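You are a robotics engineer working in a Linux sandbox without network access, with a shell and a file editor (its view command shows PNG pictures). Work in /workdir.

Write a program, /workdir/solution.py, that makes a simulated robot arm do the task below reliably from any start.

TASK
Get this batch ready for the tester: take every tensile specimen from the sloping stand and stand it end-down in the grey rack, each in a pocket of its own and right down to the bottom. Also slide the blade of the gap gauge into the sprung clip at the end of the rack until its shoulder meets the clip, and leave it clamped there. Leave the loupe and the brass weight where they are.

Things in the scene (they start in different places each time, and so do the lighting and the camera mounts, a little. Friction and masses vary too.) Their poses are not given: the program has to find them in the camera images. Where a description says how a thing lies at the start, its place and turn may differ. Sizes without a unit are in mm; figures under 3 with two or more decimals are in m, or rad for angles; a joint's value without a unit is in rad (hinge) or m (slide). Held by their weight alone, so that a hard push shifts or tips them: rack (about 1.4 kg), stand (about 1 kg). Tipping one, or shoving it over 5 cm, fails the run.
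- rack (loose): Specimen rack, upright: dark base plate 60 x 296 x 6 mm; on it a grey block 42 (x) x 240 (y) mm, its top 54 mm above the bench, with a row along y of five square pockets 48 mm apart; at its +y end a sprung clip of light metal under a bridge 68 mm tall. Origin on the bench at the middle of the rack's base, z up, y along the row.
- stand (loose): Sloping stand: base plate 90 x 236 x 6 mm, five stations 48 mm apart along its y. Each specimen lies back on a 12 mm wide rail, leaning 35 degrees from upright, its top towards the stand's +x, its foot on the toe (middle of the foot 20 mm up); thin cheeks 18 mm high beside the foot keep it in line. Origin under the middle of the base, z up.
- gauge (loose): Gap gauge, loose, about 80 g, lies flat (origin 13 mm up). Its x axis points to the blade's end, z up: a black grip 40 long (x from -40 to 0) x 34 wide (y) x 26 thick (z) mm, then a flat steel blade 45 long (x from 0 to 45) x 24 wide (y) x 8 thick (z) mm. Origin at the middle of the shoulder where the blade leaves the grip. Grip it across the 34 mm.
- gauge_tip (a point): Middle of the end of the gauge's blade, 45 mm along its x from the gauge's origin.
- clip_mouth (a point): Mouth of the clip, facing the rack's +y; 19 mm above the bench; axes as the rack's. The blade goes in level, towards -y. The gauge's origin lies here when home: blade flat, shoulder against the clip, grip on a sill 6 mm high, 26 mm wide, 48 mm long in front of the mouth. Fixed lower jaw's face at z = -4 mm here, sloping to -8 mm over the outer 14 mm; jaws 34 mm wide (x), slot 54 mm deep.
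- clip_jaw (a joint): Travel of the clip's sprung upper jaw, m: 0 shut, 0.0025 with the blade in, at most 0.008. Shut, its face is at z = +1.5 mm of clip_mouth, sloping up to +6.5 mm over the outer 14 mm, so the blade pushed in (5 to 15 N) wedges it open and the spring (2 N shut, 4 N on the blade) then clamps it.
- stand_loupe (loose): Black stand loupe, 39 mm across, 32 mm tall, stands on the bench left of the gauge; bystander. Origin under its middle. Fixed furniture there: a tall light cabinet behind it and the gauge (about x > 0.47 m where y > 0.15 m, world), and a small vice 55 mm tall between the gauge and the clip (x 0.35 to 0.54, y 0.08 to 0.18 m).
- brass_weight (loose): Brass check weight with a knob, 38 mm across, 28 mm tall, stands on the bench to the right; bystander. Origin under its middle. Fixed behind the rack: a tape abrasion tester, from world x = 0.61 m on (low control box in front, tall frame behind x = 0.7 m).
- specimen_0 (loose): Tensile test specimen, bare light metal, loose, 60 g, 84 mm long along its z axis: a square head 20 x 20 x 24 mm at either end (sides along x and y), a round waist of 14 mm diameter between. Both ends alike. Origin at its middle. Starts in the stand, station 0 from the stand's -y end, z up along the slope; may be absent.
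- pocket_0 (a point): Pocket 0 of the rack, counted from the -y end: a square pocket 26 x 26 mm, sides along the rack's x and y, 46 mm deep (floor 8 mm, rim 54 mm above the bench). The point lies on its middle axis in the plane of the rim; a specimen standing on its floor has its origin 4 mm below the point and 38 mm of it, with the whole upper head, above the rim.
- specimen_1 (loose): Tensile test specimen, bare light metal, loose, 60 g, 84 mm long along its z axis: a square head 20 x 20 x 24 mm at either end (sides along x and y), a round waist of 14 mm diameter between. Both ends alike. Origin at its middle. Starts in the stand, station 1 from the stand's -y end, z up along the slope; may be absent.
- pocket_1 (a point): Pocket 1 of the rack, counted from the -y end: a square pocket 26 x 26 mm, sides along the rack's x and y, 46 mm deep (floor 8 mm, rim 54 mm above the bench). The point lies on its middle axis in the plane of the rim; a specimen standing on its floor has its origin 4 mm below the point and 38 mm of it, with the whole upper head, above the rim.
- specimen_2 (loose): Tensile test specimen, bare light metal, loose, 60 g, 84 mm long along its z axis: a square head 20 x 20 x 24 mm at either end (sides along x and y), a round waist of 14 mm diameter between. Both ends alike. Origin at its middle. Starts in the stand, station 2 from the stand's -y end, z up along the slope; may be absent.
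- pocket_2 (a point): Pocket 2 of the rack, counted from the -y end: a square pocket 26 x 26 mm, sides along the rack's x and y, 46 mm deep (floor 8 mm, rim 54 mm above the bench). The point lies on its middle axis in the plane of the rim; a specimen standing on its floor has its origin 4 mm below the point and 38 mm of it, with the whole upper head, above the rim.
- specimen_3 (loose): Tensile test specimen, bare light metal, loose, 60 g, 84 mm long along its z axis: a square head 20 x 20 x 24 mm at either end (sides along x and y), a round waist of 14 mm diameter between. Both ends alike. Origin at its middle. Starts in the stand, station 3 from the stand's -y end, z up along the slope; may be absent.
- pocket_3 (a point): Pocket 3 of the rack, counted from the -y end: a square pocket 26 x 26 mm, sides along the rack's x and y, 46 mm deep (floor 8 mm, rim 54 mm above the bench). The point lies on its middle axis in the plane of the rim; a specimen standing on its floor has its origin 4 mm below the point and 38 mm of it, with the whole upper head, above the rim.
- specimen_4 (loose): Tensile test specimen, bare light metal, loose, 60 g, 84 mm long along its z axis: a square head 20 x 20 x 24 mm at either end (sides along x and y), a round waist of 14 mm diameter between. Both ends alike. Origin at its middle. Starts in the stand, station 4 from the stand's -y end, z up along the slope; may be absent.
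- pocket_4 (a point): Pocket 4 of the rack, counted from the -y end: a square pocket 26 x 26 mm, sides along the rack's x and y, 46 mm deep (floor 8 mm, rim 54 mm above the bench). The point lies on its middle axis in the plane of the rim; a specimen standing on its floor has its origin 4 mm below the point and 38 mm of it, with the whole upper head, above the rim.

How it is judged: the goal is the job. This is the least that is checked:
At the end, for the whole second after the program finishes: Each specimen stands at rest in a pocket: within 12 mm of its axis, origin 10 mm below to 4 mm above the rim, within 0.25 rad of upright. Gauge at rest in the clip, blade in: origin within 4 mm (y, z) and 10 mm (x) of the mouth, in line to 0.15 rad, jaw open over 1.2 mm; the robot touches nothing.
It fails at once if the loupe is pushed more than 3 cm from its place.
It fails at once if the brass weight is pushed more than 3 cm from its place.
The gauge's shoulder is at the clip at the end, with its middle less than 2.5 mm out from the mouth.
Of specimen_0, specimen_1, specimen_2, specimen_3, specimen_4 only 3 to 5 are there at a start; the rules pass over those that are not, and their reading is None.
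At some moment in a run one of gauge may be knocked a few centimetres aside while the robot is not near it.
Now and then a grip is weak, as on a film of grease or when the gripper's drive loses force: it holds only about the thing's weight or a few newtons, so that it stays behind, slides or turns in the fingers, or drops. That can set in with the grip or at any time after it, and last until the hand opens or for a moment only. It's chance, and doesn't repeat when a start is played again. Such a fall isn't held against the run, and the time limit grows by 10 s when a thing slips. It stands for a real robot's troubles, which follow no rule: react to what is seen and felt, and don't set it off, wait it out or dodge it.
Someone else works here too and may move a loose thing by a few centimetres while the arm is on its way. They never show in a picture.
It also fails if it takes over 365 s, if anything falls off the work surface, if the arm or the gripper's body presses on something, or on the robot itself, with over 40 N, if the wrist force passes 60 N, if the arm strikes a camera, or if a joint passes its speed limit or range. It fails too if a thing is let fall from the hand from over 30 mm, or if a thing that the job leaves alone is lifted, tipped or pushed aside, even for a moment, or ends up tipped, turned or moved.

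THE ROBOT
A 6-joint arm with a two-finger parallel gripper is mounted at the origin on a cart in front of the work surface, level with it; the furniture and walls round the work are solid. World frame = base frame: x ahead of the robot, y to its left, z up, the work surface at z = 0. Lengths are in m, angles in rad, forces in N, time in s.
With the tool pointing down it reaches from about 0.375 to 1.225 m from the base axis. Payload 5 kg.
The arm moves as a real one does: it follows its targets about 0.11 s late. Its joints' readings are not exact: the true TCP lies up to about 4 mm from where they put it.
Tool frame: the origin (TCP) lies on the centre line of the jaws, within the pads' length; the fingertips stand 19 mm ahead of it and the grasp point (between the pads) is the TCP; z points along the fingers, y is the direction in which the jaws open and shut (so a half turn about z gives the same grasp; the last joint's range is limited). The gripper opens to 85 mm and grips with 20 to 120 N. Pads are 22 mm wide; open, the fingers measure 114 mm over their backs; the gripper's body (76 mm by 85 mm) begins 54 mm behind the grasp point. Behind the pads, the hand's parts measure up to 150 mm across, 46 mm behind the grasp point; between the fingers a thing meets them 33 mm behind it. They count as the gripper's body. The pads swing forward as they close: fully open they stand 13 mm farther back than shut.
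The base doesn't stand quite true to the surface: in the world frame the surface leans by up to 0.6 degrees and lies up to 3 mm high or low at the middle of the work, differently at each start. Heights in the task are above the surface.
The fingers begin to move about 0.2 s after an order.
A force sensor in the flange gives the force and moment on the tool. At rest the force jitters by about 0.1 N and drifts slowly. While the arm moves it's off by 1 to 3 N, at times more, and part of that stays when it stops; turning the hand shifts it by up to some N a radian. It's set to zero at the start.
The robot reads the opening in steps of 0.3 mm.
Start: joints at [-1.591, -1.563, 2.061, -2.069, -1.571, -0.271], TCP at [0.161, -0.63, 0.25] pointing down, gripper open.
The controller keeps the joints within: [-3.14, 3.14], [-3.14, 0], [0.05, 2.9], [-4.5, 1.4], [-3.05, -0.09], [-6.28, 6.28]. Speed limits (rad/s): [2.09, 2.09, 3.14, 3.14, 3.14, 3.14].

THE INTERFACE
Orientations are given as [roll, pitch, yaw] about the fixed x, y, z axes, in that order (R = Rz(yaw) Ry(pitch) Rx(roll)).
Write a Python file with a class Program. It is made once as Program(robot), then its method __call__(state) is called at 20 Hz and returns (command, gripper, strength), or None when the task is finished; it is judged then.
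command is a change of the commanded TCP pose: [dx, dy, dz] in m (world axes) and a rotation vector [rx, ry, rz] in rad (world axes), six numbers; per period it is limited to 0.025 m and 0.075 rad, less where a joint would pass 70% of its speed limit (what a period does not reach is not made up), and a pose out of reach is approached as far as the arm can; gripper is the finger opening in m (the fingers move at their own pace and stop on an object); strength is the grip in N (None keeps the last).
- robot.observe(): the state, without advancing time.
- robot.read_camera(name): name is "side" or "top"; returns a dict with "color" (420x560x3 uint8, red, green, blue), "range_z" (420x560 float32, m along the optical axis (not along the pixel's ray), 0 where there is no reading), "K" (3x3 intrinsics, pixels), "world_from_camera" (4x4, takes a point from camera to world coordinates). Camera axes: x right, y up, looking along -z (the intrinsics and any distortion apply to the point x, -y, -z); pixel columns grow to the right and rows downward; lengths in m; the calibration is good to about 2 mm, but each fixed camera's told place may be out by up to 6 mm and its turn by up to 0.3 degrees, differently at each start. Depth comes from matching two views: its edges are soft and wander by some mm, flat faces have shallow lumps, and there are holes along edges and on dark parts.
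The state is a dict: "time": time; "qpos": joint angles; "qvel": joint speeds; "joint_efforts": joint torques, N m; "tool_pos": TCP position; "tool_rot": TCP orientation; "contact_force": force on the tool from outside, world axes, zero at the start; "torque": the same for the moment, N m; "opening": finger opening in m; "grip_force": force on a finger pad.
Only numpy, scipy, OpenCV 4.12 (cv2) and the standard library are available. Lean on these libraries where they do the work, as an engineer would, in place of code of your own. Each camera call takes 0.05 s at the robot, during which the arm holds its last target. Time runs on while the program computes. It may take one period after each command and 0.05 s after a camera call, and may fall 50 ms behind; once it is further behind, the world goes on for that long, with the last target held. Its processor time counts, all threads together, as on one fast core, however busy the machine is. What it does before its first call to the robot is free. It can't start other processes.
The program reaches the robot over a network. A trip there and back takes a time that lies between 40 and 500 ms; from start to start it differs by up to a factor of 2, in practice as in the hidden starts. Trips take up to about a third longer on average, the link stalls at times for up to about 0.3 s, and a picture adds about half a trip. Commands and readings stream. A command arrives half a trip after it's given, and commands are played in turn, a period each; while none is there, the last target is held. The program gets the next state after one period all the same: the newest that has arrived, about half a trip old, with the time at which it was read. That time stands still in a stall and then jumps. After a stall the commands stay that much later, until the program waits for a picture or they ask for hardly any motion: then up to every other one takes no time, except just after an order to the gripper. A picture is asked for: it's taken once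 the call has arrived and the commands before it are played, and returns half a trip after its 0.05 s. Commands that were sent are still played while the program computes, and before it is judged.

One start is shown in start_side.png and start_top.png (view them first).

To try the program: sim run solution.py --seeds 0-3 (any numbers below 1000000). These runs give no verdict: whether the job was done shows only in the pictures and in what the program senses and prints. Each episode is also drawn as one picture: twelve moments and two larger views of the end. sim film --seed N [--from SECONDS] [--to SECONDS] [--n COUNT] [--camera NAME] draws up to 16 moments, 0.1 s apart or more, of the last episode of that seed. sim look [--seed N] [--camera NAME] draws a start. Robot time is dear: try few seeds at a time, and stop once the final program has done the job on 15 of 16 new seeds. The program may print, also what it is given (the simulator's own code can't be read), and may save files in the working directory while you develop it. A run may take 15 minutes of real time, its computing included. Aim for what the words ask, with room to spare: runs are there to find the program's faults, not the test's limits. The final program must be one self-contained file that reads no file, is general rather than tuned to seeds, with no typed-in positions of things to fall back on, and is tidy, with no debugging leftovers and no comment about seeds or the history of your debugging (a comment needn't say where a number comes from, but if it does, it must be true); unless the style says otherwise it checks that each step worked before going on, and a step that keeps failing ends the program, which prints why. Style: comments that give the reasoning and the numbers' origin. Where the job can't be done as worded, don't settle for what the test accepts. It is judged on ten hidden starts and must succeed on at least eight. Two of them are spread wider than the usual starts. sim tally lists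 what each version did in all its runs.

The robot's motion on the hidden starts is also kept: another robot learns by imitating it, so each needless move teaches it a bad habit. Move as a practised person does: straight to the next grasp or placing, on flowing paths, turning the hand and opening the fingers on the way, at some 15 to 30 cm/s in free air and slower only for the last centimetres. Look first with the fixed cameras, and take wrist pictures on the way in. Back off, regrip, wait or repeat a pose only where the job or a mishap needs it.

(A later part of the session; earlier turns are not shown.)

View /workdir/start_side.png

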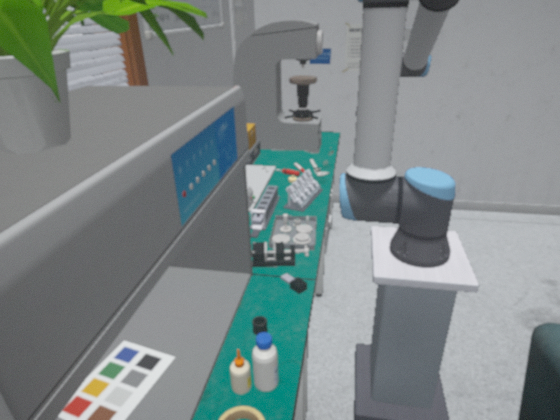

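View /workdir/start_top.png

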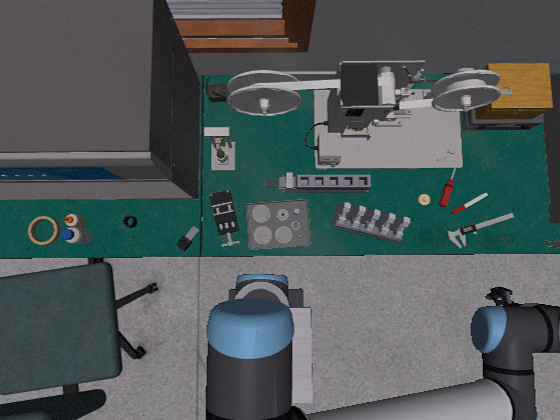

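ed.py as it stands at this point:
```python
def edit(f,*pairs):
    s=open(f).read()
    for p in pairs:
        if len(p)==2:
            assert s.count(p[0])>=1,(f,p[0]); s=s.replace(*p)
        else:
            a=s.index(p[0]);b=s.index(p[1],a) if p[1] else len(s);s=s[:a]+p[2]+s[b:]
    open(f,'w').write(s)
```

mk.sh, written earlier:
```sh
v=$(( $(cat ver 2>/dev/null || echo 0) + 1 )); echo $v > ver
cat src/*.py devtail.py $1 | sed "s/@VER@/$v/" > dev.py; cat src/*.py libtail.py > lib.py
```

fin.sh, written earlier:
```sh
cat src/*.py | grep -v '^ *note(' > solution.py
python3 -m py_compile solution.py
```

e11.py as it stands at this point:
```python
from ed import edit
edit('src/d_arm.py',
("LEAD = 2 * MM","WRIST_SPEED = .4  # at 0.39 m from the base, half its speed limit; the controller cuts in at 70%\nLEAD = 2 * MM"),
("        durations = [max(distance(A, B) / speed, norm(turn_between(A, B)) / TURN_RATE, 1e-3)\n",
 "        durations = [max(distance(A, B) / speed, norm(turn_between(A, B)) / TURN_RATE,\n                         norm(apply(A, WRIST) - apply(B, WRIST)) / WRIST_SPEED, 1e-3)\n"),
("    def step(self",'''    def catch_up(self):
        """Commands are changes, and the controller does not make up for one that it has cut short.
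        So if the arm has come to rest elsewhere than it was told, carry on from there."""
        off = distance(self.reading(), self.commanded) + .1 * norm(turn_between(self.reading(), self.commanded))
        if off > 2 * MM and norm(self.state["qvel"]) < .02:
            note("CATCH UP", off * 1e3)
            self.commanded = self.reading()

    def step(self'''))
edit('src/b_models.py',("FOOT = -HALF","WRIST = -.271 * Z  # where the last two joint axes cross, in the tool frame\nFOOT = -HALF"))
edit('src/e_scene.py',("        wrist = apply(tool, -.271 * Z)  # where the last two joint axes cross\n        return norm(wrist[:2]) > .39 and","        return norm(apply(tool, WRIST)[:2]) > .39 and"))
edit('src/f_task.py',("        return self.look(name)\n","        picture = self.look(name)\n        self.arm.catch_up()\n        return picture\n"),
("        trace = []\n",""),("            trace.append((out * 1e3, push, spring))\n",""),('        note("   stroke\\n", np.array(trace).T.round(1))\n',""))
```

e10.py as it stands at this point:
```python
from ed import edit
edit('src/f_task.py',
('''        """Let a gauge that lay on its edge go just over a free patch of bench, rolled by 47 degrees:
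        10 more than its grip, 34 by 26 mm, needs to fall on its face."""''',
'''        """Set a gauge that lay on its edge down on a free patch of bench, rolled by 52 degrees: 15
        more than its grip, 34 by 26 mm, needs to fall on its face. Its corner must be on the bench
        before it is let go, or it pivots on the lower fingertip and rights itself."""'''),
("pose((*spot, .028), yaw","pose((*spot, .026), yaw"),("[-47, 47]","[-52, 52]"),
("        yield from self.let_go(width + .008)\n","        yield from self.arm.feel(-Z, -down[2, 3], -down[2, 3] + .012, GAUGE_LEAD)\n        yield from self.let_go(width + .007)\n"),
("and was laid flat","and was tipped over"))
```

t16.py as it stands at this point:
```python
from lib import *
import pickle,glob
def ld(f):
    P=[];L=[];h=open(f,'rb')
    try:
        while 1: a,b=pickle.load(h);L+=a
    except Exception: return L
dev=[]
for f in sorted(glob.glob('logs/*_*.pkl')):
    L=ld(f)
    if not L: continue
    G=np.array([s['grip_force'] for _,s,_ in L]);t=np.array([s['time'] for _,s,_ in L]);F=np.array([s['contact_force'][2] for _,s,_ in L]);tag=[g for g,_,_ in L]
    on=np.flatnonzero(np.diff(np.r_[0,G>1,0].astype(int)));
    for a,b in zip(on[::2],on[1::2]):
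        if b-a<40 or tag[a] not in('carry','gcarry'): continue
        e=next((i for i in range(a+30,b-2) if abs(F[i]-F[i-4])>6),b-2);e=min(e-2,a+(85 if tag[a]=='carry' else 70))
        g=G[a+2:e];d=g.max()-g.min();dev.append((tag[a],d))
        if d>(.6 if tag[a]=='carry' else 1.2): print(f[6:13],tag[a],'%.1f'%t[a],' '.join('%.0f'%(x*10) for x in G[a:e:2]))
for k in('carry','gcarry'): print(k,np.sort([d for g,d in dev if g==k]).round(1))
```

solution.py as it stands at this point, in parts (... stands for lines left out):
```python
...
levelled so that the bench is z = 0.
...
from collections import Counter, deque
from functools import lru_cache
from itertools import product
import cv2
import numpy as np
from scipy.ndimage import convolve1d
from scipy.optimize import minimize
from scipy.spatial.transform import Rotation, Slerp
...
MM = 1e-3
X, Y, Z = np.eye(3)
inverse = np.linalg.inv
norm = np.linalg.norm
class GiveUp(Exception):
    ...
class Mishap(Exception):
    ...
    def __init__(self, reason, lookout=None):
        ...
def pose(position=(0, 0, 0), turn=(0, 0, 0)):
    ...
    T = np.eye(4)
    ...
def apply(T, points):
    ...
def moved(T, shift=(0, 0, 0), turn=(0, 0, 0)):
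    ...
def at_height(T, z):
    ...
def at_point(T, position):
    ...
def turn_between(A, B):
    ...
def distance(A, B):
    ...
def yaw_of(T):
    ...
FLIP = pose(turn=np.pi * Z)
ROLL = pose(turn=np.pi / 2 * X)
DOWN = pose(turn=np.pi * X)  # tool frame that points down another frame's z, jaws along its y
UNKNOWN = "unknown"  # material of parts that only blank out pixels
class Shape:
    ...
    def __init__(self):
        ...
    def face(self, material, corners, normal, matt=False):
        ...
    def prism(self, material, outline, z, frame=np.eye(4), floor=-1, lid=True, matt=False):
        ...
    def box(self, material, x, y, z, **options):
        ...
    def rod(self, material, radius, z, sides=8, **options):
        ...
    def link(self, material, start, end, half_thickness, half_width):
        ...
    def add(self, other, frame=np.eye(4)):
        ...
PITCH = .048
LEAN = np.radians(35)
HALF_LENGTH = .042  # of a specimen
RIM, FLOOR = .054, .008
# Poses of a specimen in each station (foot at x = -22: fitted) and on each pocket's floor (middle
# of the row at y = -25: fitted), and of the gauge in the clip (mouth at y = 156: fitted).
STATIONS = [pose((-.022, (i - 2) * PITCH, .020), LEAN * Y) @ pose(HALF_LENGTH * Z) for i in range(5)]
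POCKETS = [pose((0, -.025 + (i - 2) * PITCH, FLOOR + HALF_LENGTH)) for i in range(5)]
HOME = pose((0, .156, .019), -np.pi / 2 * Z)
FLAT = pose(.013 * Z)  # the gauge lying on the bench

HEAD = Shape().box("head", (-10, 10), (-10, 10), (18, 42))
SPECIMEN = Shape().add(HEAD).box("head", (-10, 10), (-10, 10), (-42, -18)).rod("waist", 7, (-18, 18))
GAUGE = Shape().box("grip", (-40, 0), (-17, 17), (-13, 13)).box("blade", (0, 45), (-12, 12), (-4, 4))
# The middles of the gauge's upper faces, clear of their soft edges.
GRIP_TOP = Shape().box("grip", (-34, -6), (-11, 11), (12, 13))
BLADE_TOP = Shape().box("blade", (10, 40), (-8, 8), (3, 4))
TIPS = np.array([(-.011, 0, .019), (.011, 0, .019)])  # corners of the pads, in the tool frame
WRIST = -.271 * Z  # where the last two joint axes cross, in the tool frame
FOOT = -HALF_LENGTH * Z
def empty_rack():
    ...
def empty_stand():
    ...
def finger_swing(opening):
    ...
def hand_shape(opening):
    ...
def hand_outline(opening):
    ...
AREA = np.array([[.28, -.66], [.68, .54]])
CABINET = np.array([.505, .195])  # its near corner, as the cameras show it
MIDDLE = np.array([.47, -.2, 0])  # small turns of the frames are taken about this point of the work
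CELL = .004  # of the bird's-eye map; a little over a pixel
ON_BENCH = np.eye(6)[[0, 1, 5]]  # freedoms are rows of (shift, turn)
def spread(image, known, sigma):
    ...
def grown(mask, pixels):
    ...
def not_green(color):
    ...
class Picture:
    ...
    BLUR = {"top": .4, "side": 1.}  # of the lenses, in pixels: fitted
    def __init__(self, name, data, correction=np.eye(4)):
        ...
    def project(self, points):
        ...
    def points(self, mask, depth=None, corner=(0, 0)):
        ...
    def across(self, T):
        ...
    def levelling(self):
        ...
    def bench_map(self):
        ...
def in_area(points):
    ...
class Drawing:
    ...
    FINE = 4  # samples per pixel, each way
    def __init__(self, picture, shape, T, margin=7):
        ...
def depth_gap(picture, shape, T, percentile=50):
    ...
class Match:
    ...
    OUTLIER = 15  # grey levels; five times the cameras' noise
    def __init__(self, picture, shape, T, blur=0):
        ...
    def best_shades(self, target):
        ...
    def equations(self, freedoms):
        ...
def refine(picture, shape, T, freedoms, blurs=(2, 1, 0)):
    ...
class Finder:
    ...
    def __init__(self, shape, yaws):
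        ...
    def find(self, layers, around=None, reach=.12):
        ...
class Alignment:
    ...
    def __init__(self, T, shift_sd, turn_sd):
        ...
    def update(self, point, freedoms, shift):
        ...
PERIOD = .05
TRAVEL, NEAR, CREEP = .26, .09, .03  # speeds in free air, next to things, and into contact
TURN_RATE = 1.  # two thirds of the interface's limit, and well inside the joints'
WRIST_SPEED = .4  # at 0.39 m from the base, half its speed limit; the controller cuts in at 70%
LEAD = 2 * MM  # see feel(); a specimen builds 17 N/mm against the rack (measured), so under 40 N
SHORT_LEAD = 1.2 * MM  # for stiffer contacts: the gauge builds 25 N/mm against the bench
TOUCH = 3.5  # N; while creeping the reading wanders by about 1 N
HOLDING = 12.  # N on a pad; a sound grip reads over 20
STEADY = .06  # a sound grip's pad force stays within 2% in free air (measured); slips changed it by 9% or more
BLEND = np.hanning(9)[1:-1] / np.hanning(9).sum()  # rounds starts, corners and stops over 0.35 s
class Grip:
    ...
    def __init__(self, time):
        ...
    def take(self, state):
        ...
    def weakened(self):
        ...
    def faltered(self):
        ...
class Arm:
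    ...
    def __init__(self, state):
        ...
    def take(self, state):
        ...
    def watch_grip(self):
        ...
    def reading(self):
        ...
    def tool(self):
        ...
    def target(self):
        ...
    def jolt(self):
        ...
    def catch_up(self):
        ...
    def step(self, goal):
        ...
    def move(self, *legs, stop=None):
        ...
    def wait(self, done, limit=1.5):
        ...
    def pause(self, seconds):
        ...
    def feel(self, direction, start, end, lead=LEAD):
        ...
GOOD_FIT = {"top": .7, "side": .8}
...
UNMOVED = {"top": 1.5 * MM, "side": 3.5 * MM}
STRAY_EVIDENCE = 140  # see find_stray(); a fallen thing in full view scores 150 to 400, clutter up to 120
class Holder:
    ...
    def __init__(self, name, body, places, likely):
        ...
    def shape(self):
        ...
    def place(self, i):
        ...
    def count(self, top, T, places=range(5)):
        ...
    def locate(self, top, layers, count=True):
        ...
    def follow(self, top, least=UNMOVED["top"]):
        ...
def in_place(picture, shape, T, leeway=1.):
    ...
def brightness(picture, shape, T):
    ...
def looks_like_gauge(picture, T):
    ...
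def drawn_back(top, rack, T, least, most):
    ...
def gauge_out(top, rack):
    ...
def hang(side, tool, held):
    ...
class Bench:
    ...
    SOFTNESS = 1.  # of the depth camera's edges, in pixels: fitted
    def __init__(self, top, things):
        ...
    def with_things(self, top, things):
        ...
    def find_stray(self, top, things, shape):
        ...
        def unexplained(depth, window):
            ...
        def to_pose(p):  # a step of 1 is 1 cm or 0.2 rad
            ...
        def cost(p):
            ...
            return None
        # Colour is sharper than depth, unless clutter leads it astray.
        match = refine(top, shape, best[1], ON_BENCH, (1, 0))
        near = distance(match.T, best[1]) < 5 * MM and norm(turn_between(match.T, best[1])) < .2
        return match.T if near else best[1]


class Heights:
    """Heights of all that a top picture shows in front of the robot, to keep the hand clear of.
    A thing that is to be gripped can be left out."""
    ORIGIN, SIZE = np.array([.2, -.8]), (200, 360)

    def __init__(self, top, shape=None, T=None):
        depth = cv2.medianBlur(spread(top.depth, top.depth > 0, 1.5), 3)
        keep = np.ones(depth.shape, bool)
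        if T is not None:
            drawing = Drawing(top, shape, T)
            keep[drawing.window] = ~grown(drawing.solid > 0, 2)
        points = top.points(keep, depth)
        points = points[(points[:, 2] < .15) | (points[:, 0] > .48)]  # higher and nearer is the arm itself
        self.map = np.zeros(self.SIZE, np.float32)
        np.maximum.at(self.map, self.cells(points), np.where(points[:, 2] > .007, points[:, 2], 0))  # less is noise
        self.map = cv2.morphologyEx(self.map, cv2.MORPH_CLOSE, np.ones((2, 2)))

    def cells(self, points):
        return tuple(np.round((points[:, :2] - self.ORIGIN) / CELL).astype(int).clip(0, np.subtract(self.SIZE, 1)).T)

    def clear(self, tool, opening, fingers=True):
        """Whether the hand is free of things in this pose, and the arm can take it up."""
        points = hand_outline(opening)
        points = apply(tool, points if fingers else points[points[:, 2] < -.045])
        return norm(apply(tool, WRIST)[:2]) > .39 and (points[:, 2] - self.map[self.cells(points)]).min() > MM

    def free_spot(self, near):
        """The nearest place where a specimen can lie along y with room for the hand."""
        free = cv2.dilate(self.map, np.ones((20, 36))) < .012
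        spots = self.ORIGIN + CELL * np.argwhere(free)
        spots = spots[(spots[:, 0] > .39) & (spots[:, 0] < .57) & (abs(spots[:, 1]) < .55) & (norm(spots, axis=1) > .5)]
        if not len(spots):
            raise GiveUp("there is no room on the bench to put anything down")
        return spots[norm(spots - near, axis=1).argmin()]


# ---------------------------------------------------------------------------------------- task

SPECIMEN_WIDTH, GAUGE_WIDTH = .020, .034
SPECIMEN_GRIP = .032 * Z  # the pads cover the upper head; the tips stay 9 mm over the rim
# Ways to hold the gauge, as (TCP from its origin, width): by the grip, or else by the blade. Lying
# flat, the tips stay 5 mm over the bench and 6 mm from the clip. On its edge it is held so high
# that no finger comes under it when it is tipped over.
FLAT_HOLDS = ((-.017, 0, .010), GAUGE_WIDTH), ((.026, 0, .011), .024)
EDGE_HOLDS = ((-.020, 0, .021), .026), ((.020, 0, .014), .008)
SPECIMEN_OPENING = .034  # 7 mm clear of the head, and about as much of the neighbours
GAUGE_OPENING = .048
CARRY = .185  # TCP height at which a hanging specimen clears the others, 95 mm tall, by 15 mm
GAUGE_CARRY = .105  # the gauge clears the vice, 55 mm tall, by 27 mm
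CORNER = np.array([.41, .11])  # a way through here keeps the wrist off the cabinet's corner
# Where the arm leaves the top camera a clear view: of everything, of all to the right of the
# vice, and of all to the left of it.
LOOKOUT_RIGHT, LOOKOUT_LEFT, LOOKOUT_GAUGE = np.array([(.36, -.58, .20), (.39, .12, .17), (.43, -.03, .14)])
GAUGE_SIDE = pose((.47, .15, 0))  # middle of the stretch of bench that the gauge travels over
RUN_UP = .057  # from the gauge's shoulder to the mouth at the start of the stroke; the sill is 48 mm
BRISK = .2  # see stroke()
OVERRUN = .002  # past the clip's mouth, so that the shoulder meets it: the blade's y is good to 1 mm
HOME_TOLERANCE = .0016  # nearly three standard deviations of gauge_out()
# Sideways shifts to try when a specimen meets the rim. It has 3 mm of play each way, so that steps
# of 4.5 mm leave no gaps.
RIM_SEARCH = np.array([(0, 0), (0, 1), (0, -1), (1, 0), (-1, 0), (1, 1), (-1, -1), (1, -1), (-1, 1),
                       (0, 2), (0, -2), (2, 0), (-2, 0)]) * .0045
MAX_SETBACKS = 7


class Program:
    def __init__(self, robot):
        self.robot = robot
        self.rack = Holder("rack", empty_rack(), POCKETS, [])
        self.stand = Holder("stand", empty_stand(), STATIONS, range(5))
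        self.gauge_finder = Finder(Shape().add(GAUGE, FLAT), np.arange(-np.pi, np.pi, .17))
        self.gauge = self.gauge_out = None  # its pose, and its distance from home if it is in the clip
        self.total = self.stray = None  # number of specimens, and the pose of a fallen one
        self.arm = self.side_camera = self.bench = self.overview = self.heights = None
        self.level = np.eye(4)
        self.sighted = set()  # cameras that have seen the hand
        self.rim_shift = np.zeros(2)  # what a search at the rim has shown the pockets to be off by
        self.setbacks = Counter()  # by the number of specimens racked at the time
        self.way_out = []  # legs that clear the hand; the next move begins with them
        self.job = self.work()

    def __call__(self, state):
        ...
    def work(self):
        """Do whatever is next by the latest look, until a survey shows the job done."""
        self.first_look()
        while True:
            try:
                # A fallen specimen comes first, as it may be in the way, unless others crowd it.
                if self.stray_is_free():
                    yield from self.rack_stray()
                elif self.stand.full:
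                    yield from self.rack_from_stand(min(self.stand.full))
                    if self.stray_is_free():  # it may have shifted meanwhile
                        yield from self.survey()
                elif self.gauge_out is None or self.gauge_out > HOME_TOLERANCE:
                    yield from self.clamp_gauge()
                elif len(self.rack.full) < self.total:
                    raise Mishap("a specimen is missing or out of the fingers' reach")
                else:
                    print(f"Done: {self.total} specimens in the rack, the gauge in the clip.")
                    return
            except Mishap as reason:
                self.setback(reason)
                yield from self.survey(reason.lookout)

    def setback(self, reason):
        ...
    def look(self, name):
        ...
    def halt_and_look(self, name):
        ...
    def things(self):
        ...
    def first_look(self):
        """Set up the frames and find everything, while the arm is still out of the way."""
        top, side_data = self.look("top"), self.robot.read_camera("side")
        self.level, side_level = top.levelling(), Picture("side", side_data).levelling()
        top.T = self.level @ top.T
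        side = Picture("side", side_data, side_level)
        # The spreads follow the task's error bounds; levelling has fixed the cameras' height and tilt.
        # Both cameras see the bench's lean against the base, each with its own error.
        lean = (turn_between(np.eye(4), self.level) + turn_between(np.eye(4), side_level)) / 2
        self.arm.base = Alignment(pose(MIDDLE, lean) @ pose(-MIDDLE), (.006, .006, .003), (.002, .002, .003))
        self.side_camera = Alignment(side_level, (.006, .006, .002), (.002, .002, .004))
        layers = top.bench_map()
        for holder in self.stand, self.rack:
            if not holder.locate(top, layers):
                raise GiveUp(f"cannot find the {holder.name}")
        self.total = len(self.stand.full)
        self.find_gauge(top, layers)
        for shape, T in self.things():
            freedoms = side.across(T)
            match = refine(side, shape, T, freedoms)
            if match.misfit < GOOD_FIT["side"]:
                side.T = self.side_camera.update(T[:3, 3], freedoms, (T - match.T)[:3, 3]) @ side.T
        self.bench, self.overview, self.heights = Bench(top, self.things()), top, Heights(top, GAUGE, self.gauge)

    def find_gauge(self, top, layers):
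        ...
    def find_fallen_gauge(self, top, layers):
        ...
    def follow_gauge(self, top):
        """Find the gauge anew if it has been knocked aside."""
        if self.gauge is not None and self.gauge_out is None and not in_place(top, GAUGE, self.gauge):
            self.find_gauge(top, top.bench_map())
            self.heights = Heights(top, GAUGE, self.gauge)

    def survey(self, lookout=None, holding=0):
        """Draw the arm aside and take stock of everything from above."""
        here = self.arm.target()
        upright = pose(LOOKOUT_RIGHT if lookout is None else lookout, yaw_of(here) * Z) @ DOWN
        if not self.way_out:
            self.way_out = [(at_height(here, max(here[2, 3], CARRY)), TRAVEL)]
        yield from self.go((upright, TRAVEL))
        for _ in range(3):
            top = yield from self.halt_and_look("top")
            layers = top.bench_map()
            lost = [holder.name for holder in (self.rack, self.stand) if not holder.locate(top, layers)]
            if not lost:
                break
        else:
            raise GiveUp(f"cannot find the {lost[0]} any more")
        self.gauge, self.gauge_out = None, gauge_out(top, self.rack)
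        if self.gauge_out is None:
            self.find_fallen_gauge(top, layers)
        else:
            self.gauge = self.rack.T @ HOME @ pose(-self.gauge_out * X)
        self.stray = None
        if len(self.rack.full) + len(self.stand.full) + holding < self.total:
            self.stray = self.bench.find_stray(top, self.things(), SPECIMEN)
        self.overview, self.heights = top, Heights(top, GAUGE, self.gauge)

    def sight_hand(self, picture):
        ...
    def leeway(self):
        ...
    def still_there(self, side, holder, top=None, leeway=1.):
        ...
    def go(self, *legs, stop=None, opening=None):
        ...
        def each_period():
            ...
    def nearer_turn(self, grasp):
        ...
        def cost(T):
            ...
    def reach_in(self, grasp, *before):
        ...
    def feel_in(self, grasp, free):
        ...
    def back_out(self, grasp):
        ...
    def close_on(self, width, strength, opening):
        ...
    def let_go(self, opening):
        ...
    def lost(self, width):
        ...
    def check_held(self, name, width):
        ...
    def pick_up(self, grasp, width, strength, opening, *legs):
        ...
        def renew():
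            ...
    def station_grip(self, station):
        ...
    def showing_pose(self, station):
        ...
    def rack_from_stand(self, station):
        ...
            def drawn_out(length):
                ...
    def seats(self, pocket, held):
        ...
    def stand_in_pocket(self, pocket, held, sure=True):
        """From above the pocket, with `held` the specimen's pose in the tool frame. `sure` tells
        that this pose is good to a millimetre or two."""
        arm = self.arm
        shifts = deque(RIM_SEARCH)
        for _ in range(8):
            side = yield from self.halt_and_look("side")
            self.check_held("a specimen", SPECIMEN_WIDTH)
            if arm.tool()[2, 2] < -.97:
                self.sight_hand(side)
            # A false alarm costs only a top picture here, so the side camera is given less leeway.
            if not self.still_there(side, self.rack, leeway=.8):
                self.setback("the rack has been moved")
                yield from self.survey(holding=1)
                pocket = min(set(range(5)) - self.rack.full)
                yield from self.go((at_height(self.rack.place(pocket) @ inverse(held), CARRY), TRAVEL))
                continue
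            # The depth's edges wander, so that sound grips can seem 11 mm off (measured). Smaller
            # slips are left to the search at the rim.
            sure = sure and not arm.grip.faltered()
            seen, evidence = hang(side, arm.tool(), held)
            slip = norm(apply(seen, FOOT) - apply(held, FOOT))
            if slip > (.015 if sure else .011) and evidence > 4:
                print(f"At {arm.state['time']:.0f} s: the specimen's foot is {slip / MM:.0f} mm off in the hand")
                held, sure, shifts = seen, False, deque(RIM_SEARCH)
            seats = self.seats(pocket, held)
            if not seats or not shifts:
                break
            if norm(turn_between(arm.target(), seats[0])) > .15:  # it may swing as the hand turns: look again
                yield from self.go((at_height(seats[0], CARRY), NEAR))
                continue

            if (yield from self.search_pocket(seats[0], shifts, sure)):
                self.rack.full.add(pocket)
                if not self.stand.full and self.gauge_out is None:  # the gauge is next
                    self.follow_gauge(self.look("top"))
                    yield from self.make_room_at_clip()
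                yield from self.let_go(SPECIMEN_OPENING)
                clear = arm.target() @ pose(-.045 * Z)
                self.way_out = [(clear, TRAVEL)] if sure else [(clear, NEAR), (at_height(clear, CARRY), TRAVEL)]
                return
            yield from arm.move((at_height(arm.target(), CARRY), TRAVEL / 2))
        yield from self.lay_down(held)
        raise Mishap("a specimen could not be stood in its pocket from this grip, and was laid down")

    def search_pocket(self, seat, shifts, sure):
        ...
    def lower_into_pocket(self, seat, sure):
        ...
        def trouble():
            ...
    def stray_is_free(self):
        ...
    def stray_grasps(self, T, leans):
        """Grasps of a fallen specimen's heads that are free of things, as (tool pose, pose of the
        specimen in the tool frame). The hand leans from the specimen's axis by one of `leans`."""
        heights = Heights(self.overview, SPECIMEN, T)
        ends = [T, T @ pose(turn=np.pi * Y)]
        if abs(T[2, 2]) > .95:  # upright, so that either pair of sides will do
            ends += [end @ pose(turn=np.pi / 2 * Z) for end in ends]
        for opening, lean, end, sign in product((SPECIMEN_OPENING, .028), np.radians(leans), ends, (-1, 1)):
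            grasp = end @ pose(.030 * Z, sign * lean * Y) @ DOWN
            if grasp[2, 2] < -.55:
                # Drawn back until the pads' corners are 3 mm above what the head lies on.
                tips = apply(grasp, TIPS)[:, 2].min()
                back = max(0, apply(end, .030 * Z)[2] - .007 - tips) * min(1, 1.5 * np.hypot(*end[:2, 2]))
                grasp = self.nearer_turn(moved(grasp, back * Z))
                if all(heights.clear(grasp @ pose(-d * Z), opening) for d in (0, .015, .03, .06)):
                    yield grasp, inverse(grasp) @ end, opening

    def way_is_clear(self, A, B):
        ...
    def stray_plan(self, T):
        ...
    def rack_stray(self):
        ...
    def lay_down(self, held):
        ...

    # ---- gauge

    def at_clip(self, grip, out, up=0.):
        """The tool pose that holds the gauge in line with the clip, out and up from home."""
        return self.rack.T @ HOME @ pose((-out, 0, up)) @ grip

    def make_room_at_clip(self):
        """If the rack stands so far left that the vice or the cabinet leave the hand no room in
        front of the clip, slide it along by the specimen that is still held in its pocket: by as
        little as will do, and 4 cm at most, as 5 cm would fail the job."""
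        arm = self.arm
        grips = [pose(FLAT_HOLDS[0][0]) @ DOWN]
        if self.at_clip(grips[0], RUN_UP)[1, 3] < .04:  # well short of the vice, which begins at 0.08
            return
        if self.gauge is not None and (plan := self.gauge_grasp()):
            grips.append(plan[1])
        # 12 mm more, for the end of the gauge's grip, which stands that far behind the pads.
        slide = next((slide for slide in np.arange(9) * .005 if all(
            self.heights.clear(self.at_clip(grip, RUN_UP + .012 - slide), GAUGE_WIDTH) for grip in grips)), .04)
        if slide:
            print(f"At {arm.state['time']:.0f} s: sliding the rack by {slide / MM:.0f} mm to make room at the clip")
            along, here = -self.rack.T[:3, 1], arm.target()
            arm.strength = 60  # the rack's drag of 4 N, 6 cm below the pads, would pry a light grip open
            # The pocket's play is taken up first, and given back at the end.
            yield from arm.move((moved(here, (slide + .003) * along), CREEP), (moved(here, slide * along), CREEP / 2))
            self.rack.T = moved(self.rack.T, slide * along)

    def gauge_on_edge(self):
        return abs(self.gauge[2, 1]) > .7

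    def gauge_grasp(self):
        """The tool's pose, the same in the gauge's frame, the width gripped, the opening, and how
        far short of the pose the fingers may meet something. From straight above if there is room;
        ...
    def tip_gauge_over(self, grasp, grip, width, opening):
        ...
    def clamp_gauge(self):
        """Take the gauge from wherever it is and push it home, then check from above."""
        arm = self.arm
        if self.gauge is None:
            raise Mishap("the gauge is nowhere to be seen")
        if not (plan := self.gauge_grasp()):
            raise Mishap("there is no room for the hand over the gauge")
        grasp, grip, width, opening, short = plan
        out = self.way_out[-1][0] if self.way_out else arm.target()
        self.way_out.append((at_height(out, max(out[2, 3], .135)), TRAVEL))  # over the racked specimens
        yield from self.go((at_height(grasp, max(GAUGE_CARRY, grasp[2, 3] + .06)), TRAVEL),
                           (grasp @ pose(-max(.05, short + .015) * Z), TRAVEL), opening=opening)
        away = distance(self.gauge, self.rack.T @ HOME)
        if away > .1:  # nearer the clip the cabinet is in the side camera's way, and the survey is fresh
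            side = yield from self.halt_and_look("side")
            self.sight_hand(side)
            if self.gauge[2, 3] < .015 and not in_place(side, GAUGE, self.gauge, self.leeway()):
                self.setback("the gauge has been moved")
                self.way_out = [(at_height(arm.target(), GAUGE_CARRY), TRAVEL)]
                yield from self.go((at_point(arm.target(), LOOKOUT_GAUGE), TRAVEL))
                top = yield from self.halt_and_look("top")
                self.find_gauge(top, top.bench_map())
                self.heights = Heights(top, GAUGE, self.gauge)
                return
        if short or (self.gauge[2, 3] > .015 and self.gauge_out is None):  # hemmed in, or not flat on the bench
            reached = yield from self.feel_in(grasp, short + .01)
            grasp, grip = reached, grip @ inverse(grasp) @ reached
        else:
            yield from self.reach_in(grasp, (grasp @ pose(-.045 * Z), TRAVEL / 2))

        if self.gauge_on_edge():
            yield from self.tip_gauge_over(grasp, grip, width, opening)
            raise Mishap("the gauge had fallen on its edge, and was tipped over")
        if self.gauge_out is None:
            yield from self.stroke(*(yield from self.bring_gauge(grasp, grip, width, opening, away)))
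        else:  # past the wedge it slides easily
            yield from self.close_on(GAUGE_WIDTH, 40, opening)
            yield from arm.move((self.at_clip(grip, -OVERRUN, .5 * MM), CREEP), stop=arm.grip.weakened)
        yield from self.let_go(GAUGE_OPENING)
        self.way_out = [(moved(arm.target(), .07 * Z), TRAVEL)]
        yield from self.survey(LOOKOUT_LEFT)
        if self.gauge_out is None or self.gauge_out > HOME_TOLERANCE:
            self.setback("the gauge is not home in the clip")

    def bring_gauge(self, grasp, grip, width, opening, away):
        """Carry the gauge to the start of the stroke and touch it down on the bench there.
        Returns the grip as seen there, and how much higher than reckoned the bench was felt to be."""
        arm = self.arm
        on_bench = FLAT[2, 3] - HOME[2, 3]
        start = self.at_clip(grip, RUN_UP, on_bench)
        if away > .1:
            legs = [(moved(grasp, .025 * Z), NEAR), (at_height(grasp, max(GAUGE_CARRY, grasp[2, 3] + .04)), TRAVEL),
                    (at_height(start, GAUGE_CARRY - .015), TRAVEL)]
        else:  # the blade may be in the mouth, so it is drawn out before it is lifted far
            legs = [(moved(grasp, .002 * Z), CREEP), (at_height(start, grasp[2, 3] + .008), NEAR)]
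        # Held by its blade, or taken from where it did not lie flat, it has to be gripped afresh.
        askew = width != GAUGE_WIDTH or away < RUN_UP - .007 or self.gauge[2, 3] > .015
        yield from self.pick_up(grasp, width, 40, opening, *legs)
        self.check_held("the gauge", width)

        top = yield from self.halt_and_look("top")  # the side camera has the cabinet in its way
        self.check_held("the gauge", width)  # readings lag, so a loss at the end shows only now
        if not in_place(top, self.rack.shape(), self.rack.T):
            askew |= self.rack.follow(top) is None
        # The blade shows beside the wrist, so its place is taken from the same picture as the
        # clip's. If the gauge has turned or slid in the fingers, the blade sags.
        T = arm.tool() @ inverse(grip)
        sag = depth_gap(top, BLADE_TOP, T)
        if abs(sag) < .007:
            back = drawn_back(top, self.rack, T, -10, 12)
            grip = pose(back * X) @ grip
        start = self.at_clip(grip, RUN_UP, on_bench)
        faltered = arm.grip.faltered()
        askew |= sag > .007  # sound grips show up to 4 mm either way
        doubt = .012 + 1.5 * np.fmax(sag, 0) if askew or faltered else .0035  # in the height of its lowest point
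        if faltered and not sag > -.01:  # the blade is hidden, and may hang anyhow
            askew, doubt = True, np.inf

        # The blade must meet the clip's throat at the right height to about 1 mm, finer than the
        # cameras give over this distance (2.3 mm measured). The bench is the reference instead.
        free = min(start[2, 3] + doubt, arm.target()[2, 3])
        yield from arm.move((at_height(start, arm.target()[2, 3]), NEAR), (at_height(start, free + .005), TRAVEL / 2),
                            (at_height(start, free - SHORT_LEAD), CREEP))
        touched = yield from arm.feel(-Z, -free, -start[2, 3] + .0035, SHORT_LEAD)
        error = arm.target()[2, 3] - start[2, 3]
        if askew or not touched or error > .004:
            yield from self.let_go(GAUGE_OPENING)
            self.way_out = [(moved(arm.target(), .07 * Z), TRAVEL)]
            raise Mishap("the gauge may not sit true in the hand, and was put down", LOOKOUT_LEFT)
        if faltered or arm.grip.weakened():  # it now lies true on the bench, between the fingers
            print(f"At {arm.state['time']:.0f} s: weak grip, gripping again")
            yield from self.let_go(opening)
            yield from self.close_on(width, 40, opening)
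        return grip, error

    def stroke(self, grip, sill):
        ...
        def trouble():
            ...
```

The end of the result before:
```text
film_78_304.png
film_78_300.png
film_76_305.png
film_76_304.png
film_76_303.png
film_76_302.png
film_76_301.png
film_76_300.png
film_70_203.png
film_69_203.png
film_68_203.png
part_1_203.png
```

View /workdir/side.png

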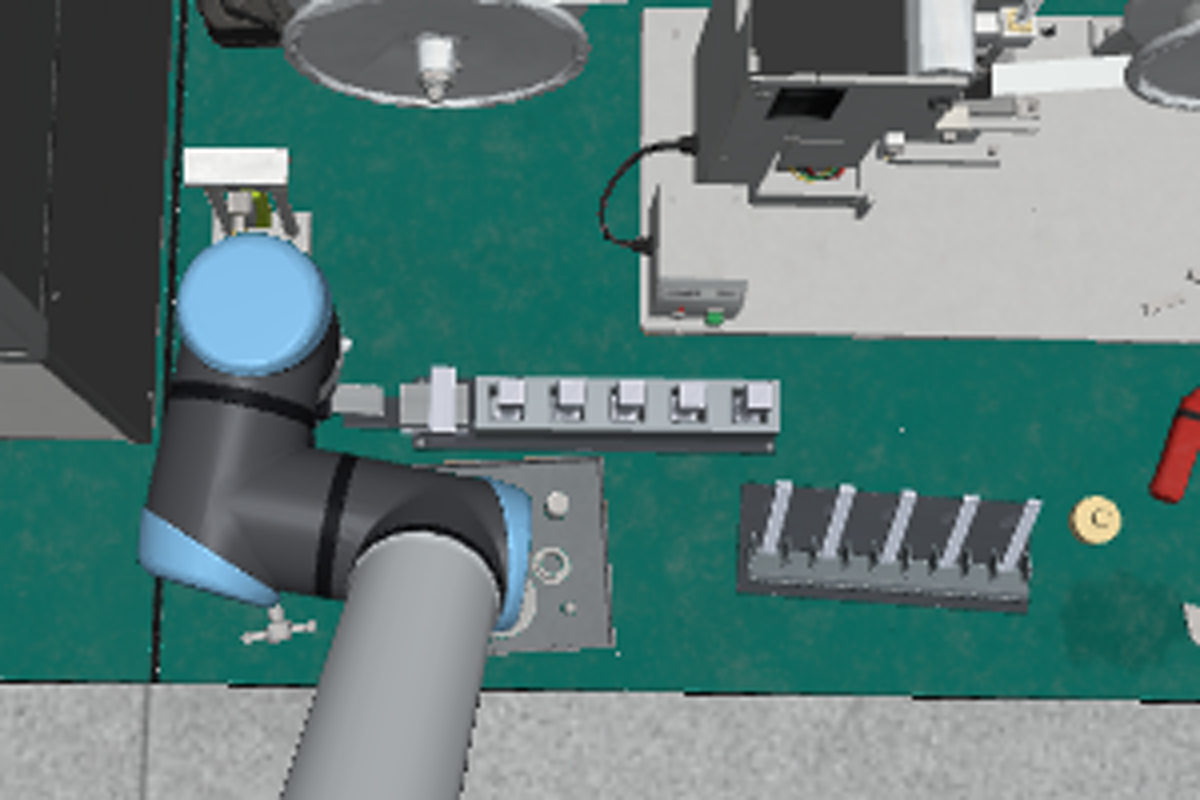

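```bash
cd /workdir; export OMP_NUM_THREADS=1; sim tally | cut -c1-220 | tail -40; cat > e16.py <<'E'
from ed import edit
edit('src/e_scene.py',
("class Heights:","    def free_spot",'''class Heights:
    """Heights of all that a top picture shows in front of the robot, to keep the hand clear of.
    Things that are to be gripped or moved, as (shape, pose), can be left out."""
    ORIGIN, SIZE = np.array([.2, -.8]), (200, 360)

    def __init__(self, top, left_out, furniture=None):
        depth = cv2.medianBlur(spread(top.depth, top.depth > 0, 1.5), 3)
        keep = np.ones(depth.shape, bool)
        for shape, T in left_out:
            drawing = Drawing(top, shape, T)
            keep[drawing.window] &= ~grown(drawing.solid > 0, 2)
        points = top.points(keep, depth)
        on_bench = (points[:, 2] > -.01) & ((points[:, 2] < .15) | (points[:, 0] > .48))  # the rest is floor, or arm
        points, grey = points[on_bench], not_green(top.color[keep][on_bench]) > .5
        self.map, covered = np.zeros(self.SIZE, np.float32), np.zeros(self.SIZE, np.uint8)
        np.maximum.at(self.map, self.cells(points), np.where(points[:, 2] > .007, points[:, 2], 0))  # less is noise
        self.map = cv2.morphologyEx(self.map, cv2.MORPH_CLOSE, np.ones((2, 2)))
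        if furniture:
            self.map = np.maximum(self.map, furniture.map)
            return
        # This is the furniture itself. A piece is solid up to about the hull of its parts: a finger
        # met the flat tray some 20 mm up, 1 cm in from its edge. So whatever hides the green mat is
        # taken to rise at that slope, as far as the 5 cm of the tray's tallest part.
        covered[self.cells(points[grey])] = 1
        covered = cv2.morphologyEx(covered, cv2.MORPH_OPEN, np.ones((3, 3)))  # without specks and seams
        inside = cv2.distanceTransform(covered, cv2.DIST_L2, 3) * CELL
        self.map = np.maximum(self.map, covered * np.minimum(.004 + 1.4 * inside, .05))

    def cells(self, points):
        return tuple(np.round((points[:, :2] - self.ORIGIN) / CELL).astype(int).clip(0, np.subtract(self.SIZE, 1)).T)

    def hits(self, points):
        """How many of the points are in things."""
        return int((points[:, 2] - MM < self.map[self.cells(points)]).sum())

    def clear(self, tool, opening, fingers=True):
        """Whether the hand is free of things in this pose, and the arm can take it up."""
        points = hand_outline(opening)
        points = apply(tool, points if fingers else points[points[:, 2] < -.045])
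        return norm(apply(tool, WRIST)[:2]) > .39 and not self.hits(points)

'''))
edit('src/b_models.py',("FLAT = pose","BRIDGE, BRIDGE_WIDTH = pose((0, .121, .062)), .051  # where the rack can be gripped: fitted\nRACK_END = pose((0, -.148, 0))  # the one away from the clip\nFLAT = pose"))
edit('src/f_task.py',
("        self.bench, self.overview, self.heights = Bench(top, self.things()), top, Heights(top, GAUGE, self.gauge)",
'''        self.bench, self.furniture = Bench(top, self.things()), Heights(top, self.things())
        self.map_heights(top)

    def map_heights(self, top):
        self.overview = top
        self.heights = Heights(top, [] if self.gauge is None else [(GAUGE, self.gauge)], self.furniture)'''),
("self.overview, self.heights = top, Heights(top, GAUGE, self.gauge)","self.map_heights(top)"),
("self.heights = Heights(top, GAUGE, self.gauge)","self.map_heights(top)"),
("Heights(self.overview, SPECIMEN, T)","Heights(self.overview, [(SPECIMEN, T)], self.furniture)"),
("self.bench = self.overview = self.heights = None","self.bench = self.furniture = self.overview = self.heights = None"),
("        self.setbacks = Counter()","        self.rack_found_at = None  # where the rack stood before the arm shifted it, if it has\n        self.setbacks = Counter()"),
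('''                    self.follow_gauge(self.look("top"))
                    yield from self.make_room_at_clip()
''','''                    arm.opening = SPECIMEN_OPENING  # there is time to look while the fingers open
                    yield from arm.pause(PERIOD)
                    self.follow_gauge(self.look("top"))
'''),
("                elif self.gauge_out is None or self.gauge_out > HOME","                elif self.gauge_out is None and (place := self.roomier_place()) is not None:\n                    yield from self.shift_rack(place)\n                elif self.gauge_out is None or self.gauge_out > HOME"),
("    def make_room_at_clip(self):","    def gauge_on_edge",'''    def crowding(self, rack, grip, margin=0.):
        """How many points of the hand and the gauge would be in the furniture on the way into the
        clip, with the rack in the given pose."""
        points = np.r_[apply(grip, hand_outline(GAUGE_OPENING + 2 * margin)), GAUGE.corners.reshape(-1, 3)]
        stages = (RUN_UP + margin, FLAT[2, 3] - HOME[2, 3]), (RUN_UP / 2, 0), (0, 0)
        return sum(self.furniture.hits(apply(rack @ HOME @ pose((-out, 0, up)), points)) for out, up in stages)

    def roomier_place(self):
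        """The rack can stand so that the tray, the vice or the cabinet leave the hand no room in
        front of the clip. Then this is the nearest pose that gives room, or the most room, with the
        clip swung out and the rack drawn back along its row. Otherwise None."""
        grips = [pose(FLAT_HOLDS[0][0]) @ DOWN]
        if self.gauge is not None and (plan := self.gauge_grasp()) and plan[2] == GAUGE_WIDTH:
            grips.append(plan[1])

        def crowding(T, margin):
            return sum(self.crowding(T, grip, margin) for grip in grips)

        if not crowding(self.rack.T, 0):
            return None
        origin = self.rack.T if self.rack_found_at is None else self.rack_found_at
        places = [self.rack.T @ RACK_END @ pose(-back * Y, -swing * Z) @ inverse(RACK_END)
                  for back, swing in product(np.arange(15) * .003, np.arange(11) * .015)]
        best = min((T for T in places if distance(T, origin) < MAX_SHIFT),
                   key=lambda T: (crowding(T, .004), distance(T @ HOME, self.rack.T @ HOME)), default=self.rack.T)
        return best if distance(best @ HOME, self.rack.T @ HOME) > .004 else None

    def shift_rack(self, place):
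        """Take the rack by the clip's bridge and slide it to a place, then look at the result."""
        arm = self.arm
        note("TAG shift")
        print(f"At {arm.state['time']:.0f} s: shifting the rack by {distance(place, self.rack.T) / MM:.0f} mm"
              " to make room in front of the clip")
        if self.rack_found_at is None:
            self.rack_found_at = self.rack.T
        else:
            self.setback("the first shift did not give room enough")
        opening = BRIDGE_WIDTH + .014
        grasp = self.nearer_turn(self.rack.T @ BRIDGE @ pose(turn=np.pi / 2 * Z) @ DOWN)
        self.rise_over_specimens()
        yield from self.go((at_height(grasp, OVER_SPECIMENS), TRAVEL), (moved(grasp, .03 * Z), TRAVEL), opening=opening)
        yield from self.reach_in(grasp)
        yield from self.close_on(BRIDGE_WIDTH, 60, opening)
        yield from arm.move((place @ inverse(self.rack.T) @ grasp, NEAR / 2))
        yield from self.let_go(opening)
        self.way_out = [(moved(arm.target(), .05 * Z), TRAVEL)]
        yield from self.survey(LOOKOUT_LEFT)

    def rise_over_specimens(self):
        out = self.way_out[-1][0] if self.way_out else self.arm.target()
        self.way_out.append((at_height(out, max(out[2, 3], OVER_SPECIMENS)), TRAVEL))

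'''),
('''        out = self.way_out[-1][0] if self.way_out else arm.target()
        self.way_out.append((at_height(out, max(out[2, 3], .135)), TRAVEL))  # over the racked specimens
''','''        self.rise_over_specimens()
'''),
("GAUGE_CARRY = .105","OVER_SPECIMENS = .135  # the empty fingers clear the racked specimens by 24 mm\nGAUGE_CARRY = .105"),
("MAX_SETBACKS = 7","MAX_SHIFT = .043  # of the rack; the stroke adds up to 4 mm, and 5 cm would fail the job\nMAX_SETBACKS = 7"),
("            askew, doubt = True, np.inf\n","            askew, doubt = True, np.inf\n        if self.crowding(self.rack.T, grip):  # no shift could give room for sure\n            doubt = np.inf\n"),
)
E
python3 e16.py; sh fin.sh; sh mk.sh; awk 'length>120{print NR": "$0}' solution.py; cat > t18.py <<'E'
from lib import *
import lib,glob,pickle
lib.note=lambda *a:None
def ld(f):
    P=[];h=open(f,'rb')
    try:
        while 1: a,b=pickle.load(h);P+=b
    except Exception: return P
seen=set();ims=[]
for f in sorted(glob.glob('logs/*_*.pkl')):
    if f[6:10] in seen or f.endswith('_1.pkl'): continue
    P=ld(f)
    if len(P)<8: continue
    seen.add(f[6:10])
    p=pic(P[0]);r=[r for r in P[1:] if r[1]=='top'][0];p.T=r[3];g=Program(None)
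    g.rack.T,g.stand.T,g.gauge,g.stand.full=r[6]['rack'],r[6]['stand'],r[6]['gauge'],r[6]['sf']
    t=time.time();g.furniture=Heights(p,g.things());g.gauge=None
    g.rack.T=[q for q in P if q[0] in('fetch','inhand')][-1][6]['rack'];pl=g.roomier_place()
    print(f[6:13],g.rack.T[:2,3]*1e3,'%.2f'%yaw_of(g.rack.T),None if pl is None else ((pl-g.rack.T)[:2,3]*1e3,'%.2f'%yaw_of(pl),g.crowding(pl,pose(FLAT_HOLDS[0][0])@DOWN)),'%.2f'%(time.time()-t))
    if f[6:10] in('0740','0961'): ims.append(cv2.resize(cv2.applyColorMap(np.clip(g.furniture.map[130:10:-1,340:20:-1]*4000,0,255).astype(np.uint8),2),None,fx=4,fy=4,interpolation=0))
sheet(ims)
E
python3 t18.py
```

View /workdir/top.png

```text
versions 1-16: 45 runs
version 17, dev.py: 2 runs, on seeds 16,19; peak wrist force 17 N, highest fall 26 mm, largest shift of a thing to be left alone 0 mm
version 18, dev.py: 1 runs, on seeds 19; peak wrist force 7 N, highest fall 28 mm, largest shift of a thing to be left alone 1 mm
version 19, dev.py: 1 runs, on seeds 19; peak wrist force 18 N, highest fall 28 mm, largest shift of a thing to be left alone 0 mm
version 20, solution.py: 4 runs, on seeds 100-103; peak wrist force 21 N, highest fall 7 mm, largest shift of a thing to be left alone 1 mm
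version 21, solution.py: 6 runs, on seeds 104-109; peak wrist force 26 N, highest fall 3 mm, largest shift of a thing to be left alone 1 mm
version 22, dev.py: 2 runs, on seeds 106,108; peak wrist force 23 N, highest fall 0 mm, largest shift of a thing to be left alone 0 mm
version 23, solution.py: 6 runs, on seeds 200-205; peak wrist force 64 N, highest fall 2 mm, largest shift of a thing to be left alone 1 mm
version 24, dev.py: 1 runs, on seeds 203; peak wrist force 63 N, highest fall 0 mm, largest shift of a thing to be left alone 0 mm
version 25, dev.py: 1 runs, on seeds 203; peak wrist force 44 N, highest fall 1 mm, largest shift of a thing to be left alone 1 mm
version 26, dev.py: 1 runs, on seeds 203; peak wrist force 28 N, highest fall 3 mm, largest shift of a thing to be left alone 1 mm
version 27, solution.py as it stands: 6 runs, on seeds 300-305; peak wrist force 78 N, highest fall 1 mm, largest shift of a thing to be left alone 1 mm
version 28, dev.py: 2 runs, on seeds 300,304; peak wrist force 65 N, highest fall 1 mm, largest shift of a thing to be left alone 0 mm
0436_10 [ 574.9 -220.5] 0.06 None 0.08
0740_23 [ 536.  -335.5] 0.04 (array([  9.4, -11.9]), '-0.02', 12) 0.06
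0961_20 [ 550.6 -117.2] 0.01 (array([  4.6, -21. ]), '-0.02', 12) 0.06
2580_18 [ 547.4 -186.8] -0.02 None 0.06
3413_8. [ 554.  -164.6] 0.06 None 0.06
3597_18 [ 560.6 -311.1] -0.01 None 0.06
4195_5. [ 561.1 -272.2] -0.06 None 0.06
4498_23 [ 525.4 -355.2] 0.04 (array([ 13.8, -12.1]), '-0.05', 12) 0.06
4791_7. [ 544.8 -260.9] -0.04 None 0.07
5061_9. [ 571.  -201.6] -0.07 None 0.06
5548_8. [ 560.6 -220.9] 0.06 None 0.06
5816_3. [ 560.3 -184.3] 0.05 None 0.06
6934_5. [ 549.1 -242.6] 0.04 (array([4.4, 0.1]), '0.01', 12) 0.06
7717_5. [ 551.6 -230.4] -0.05 None 0.06
8079_5. [ 549.2 -178.3] -0.06 None 0.06
8563_3. [ 555.9 -229.9] -0.02 None 0.06
9228_10 [ 556.7 -156.9] -0.07 None 0.07
9305_3. [ 563.7 -315.4] -0.07 None 0.06
9745_9. [ 556.1 -240.2] -0.02 None 0.06
9831_3. [ 551.3 -300.5] -0.04 None 0.06
```

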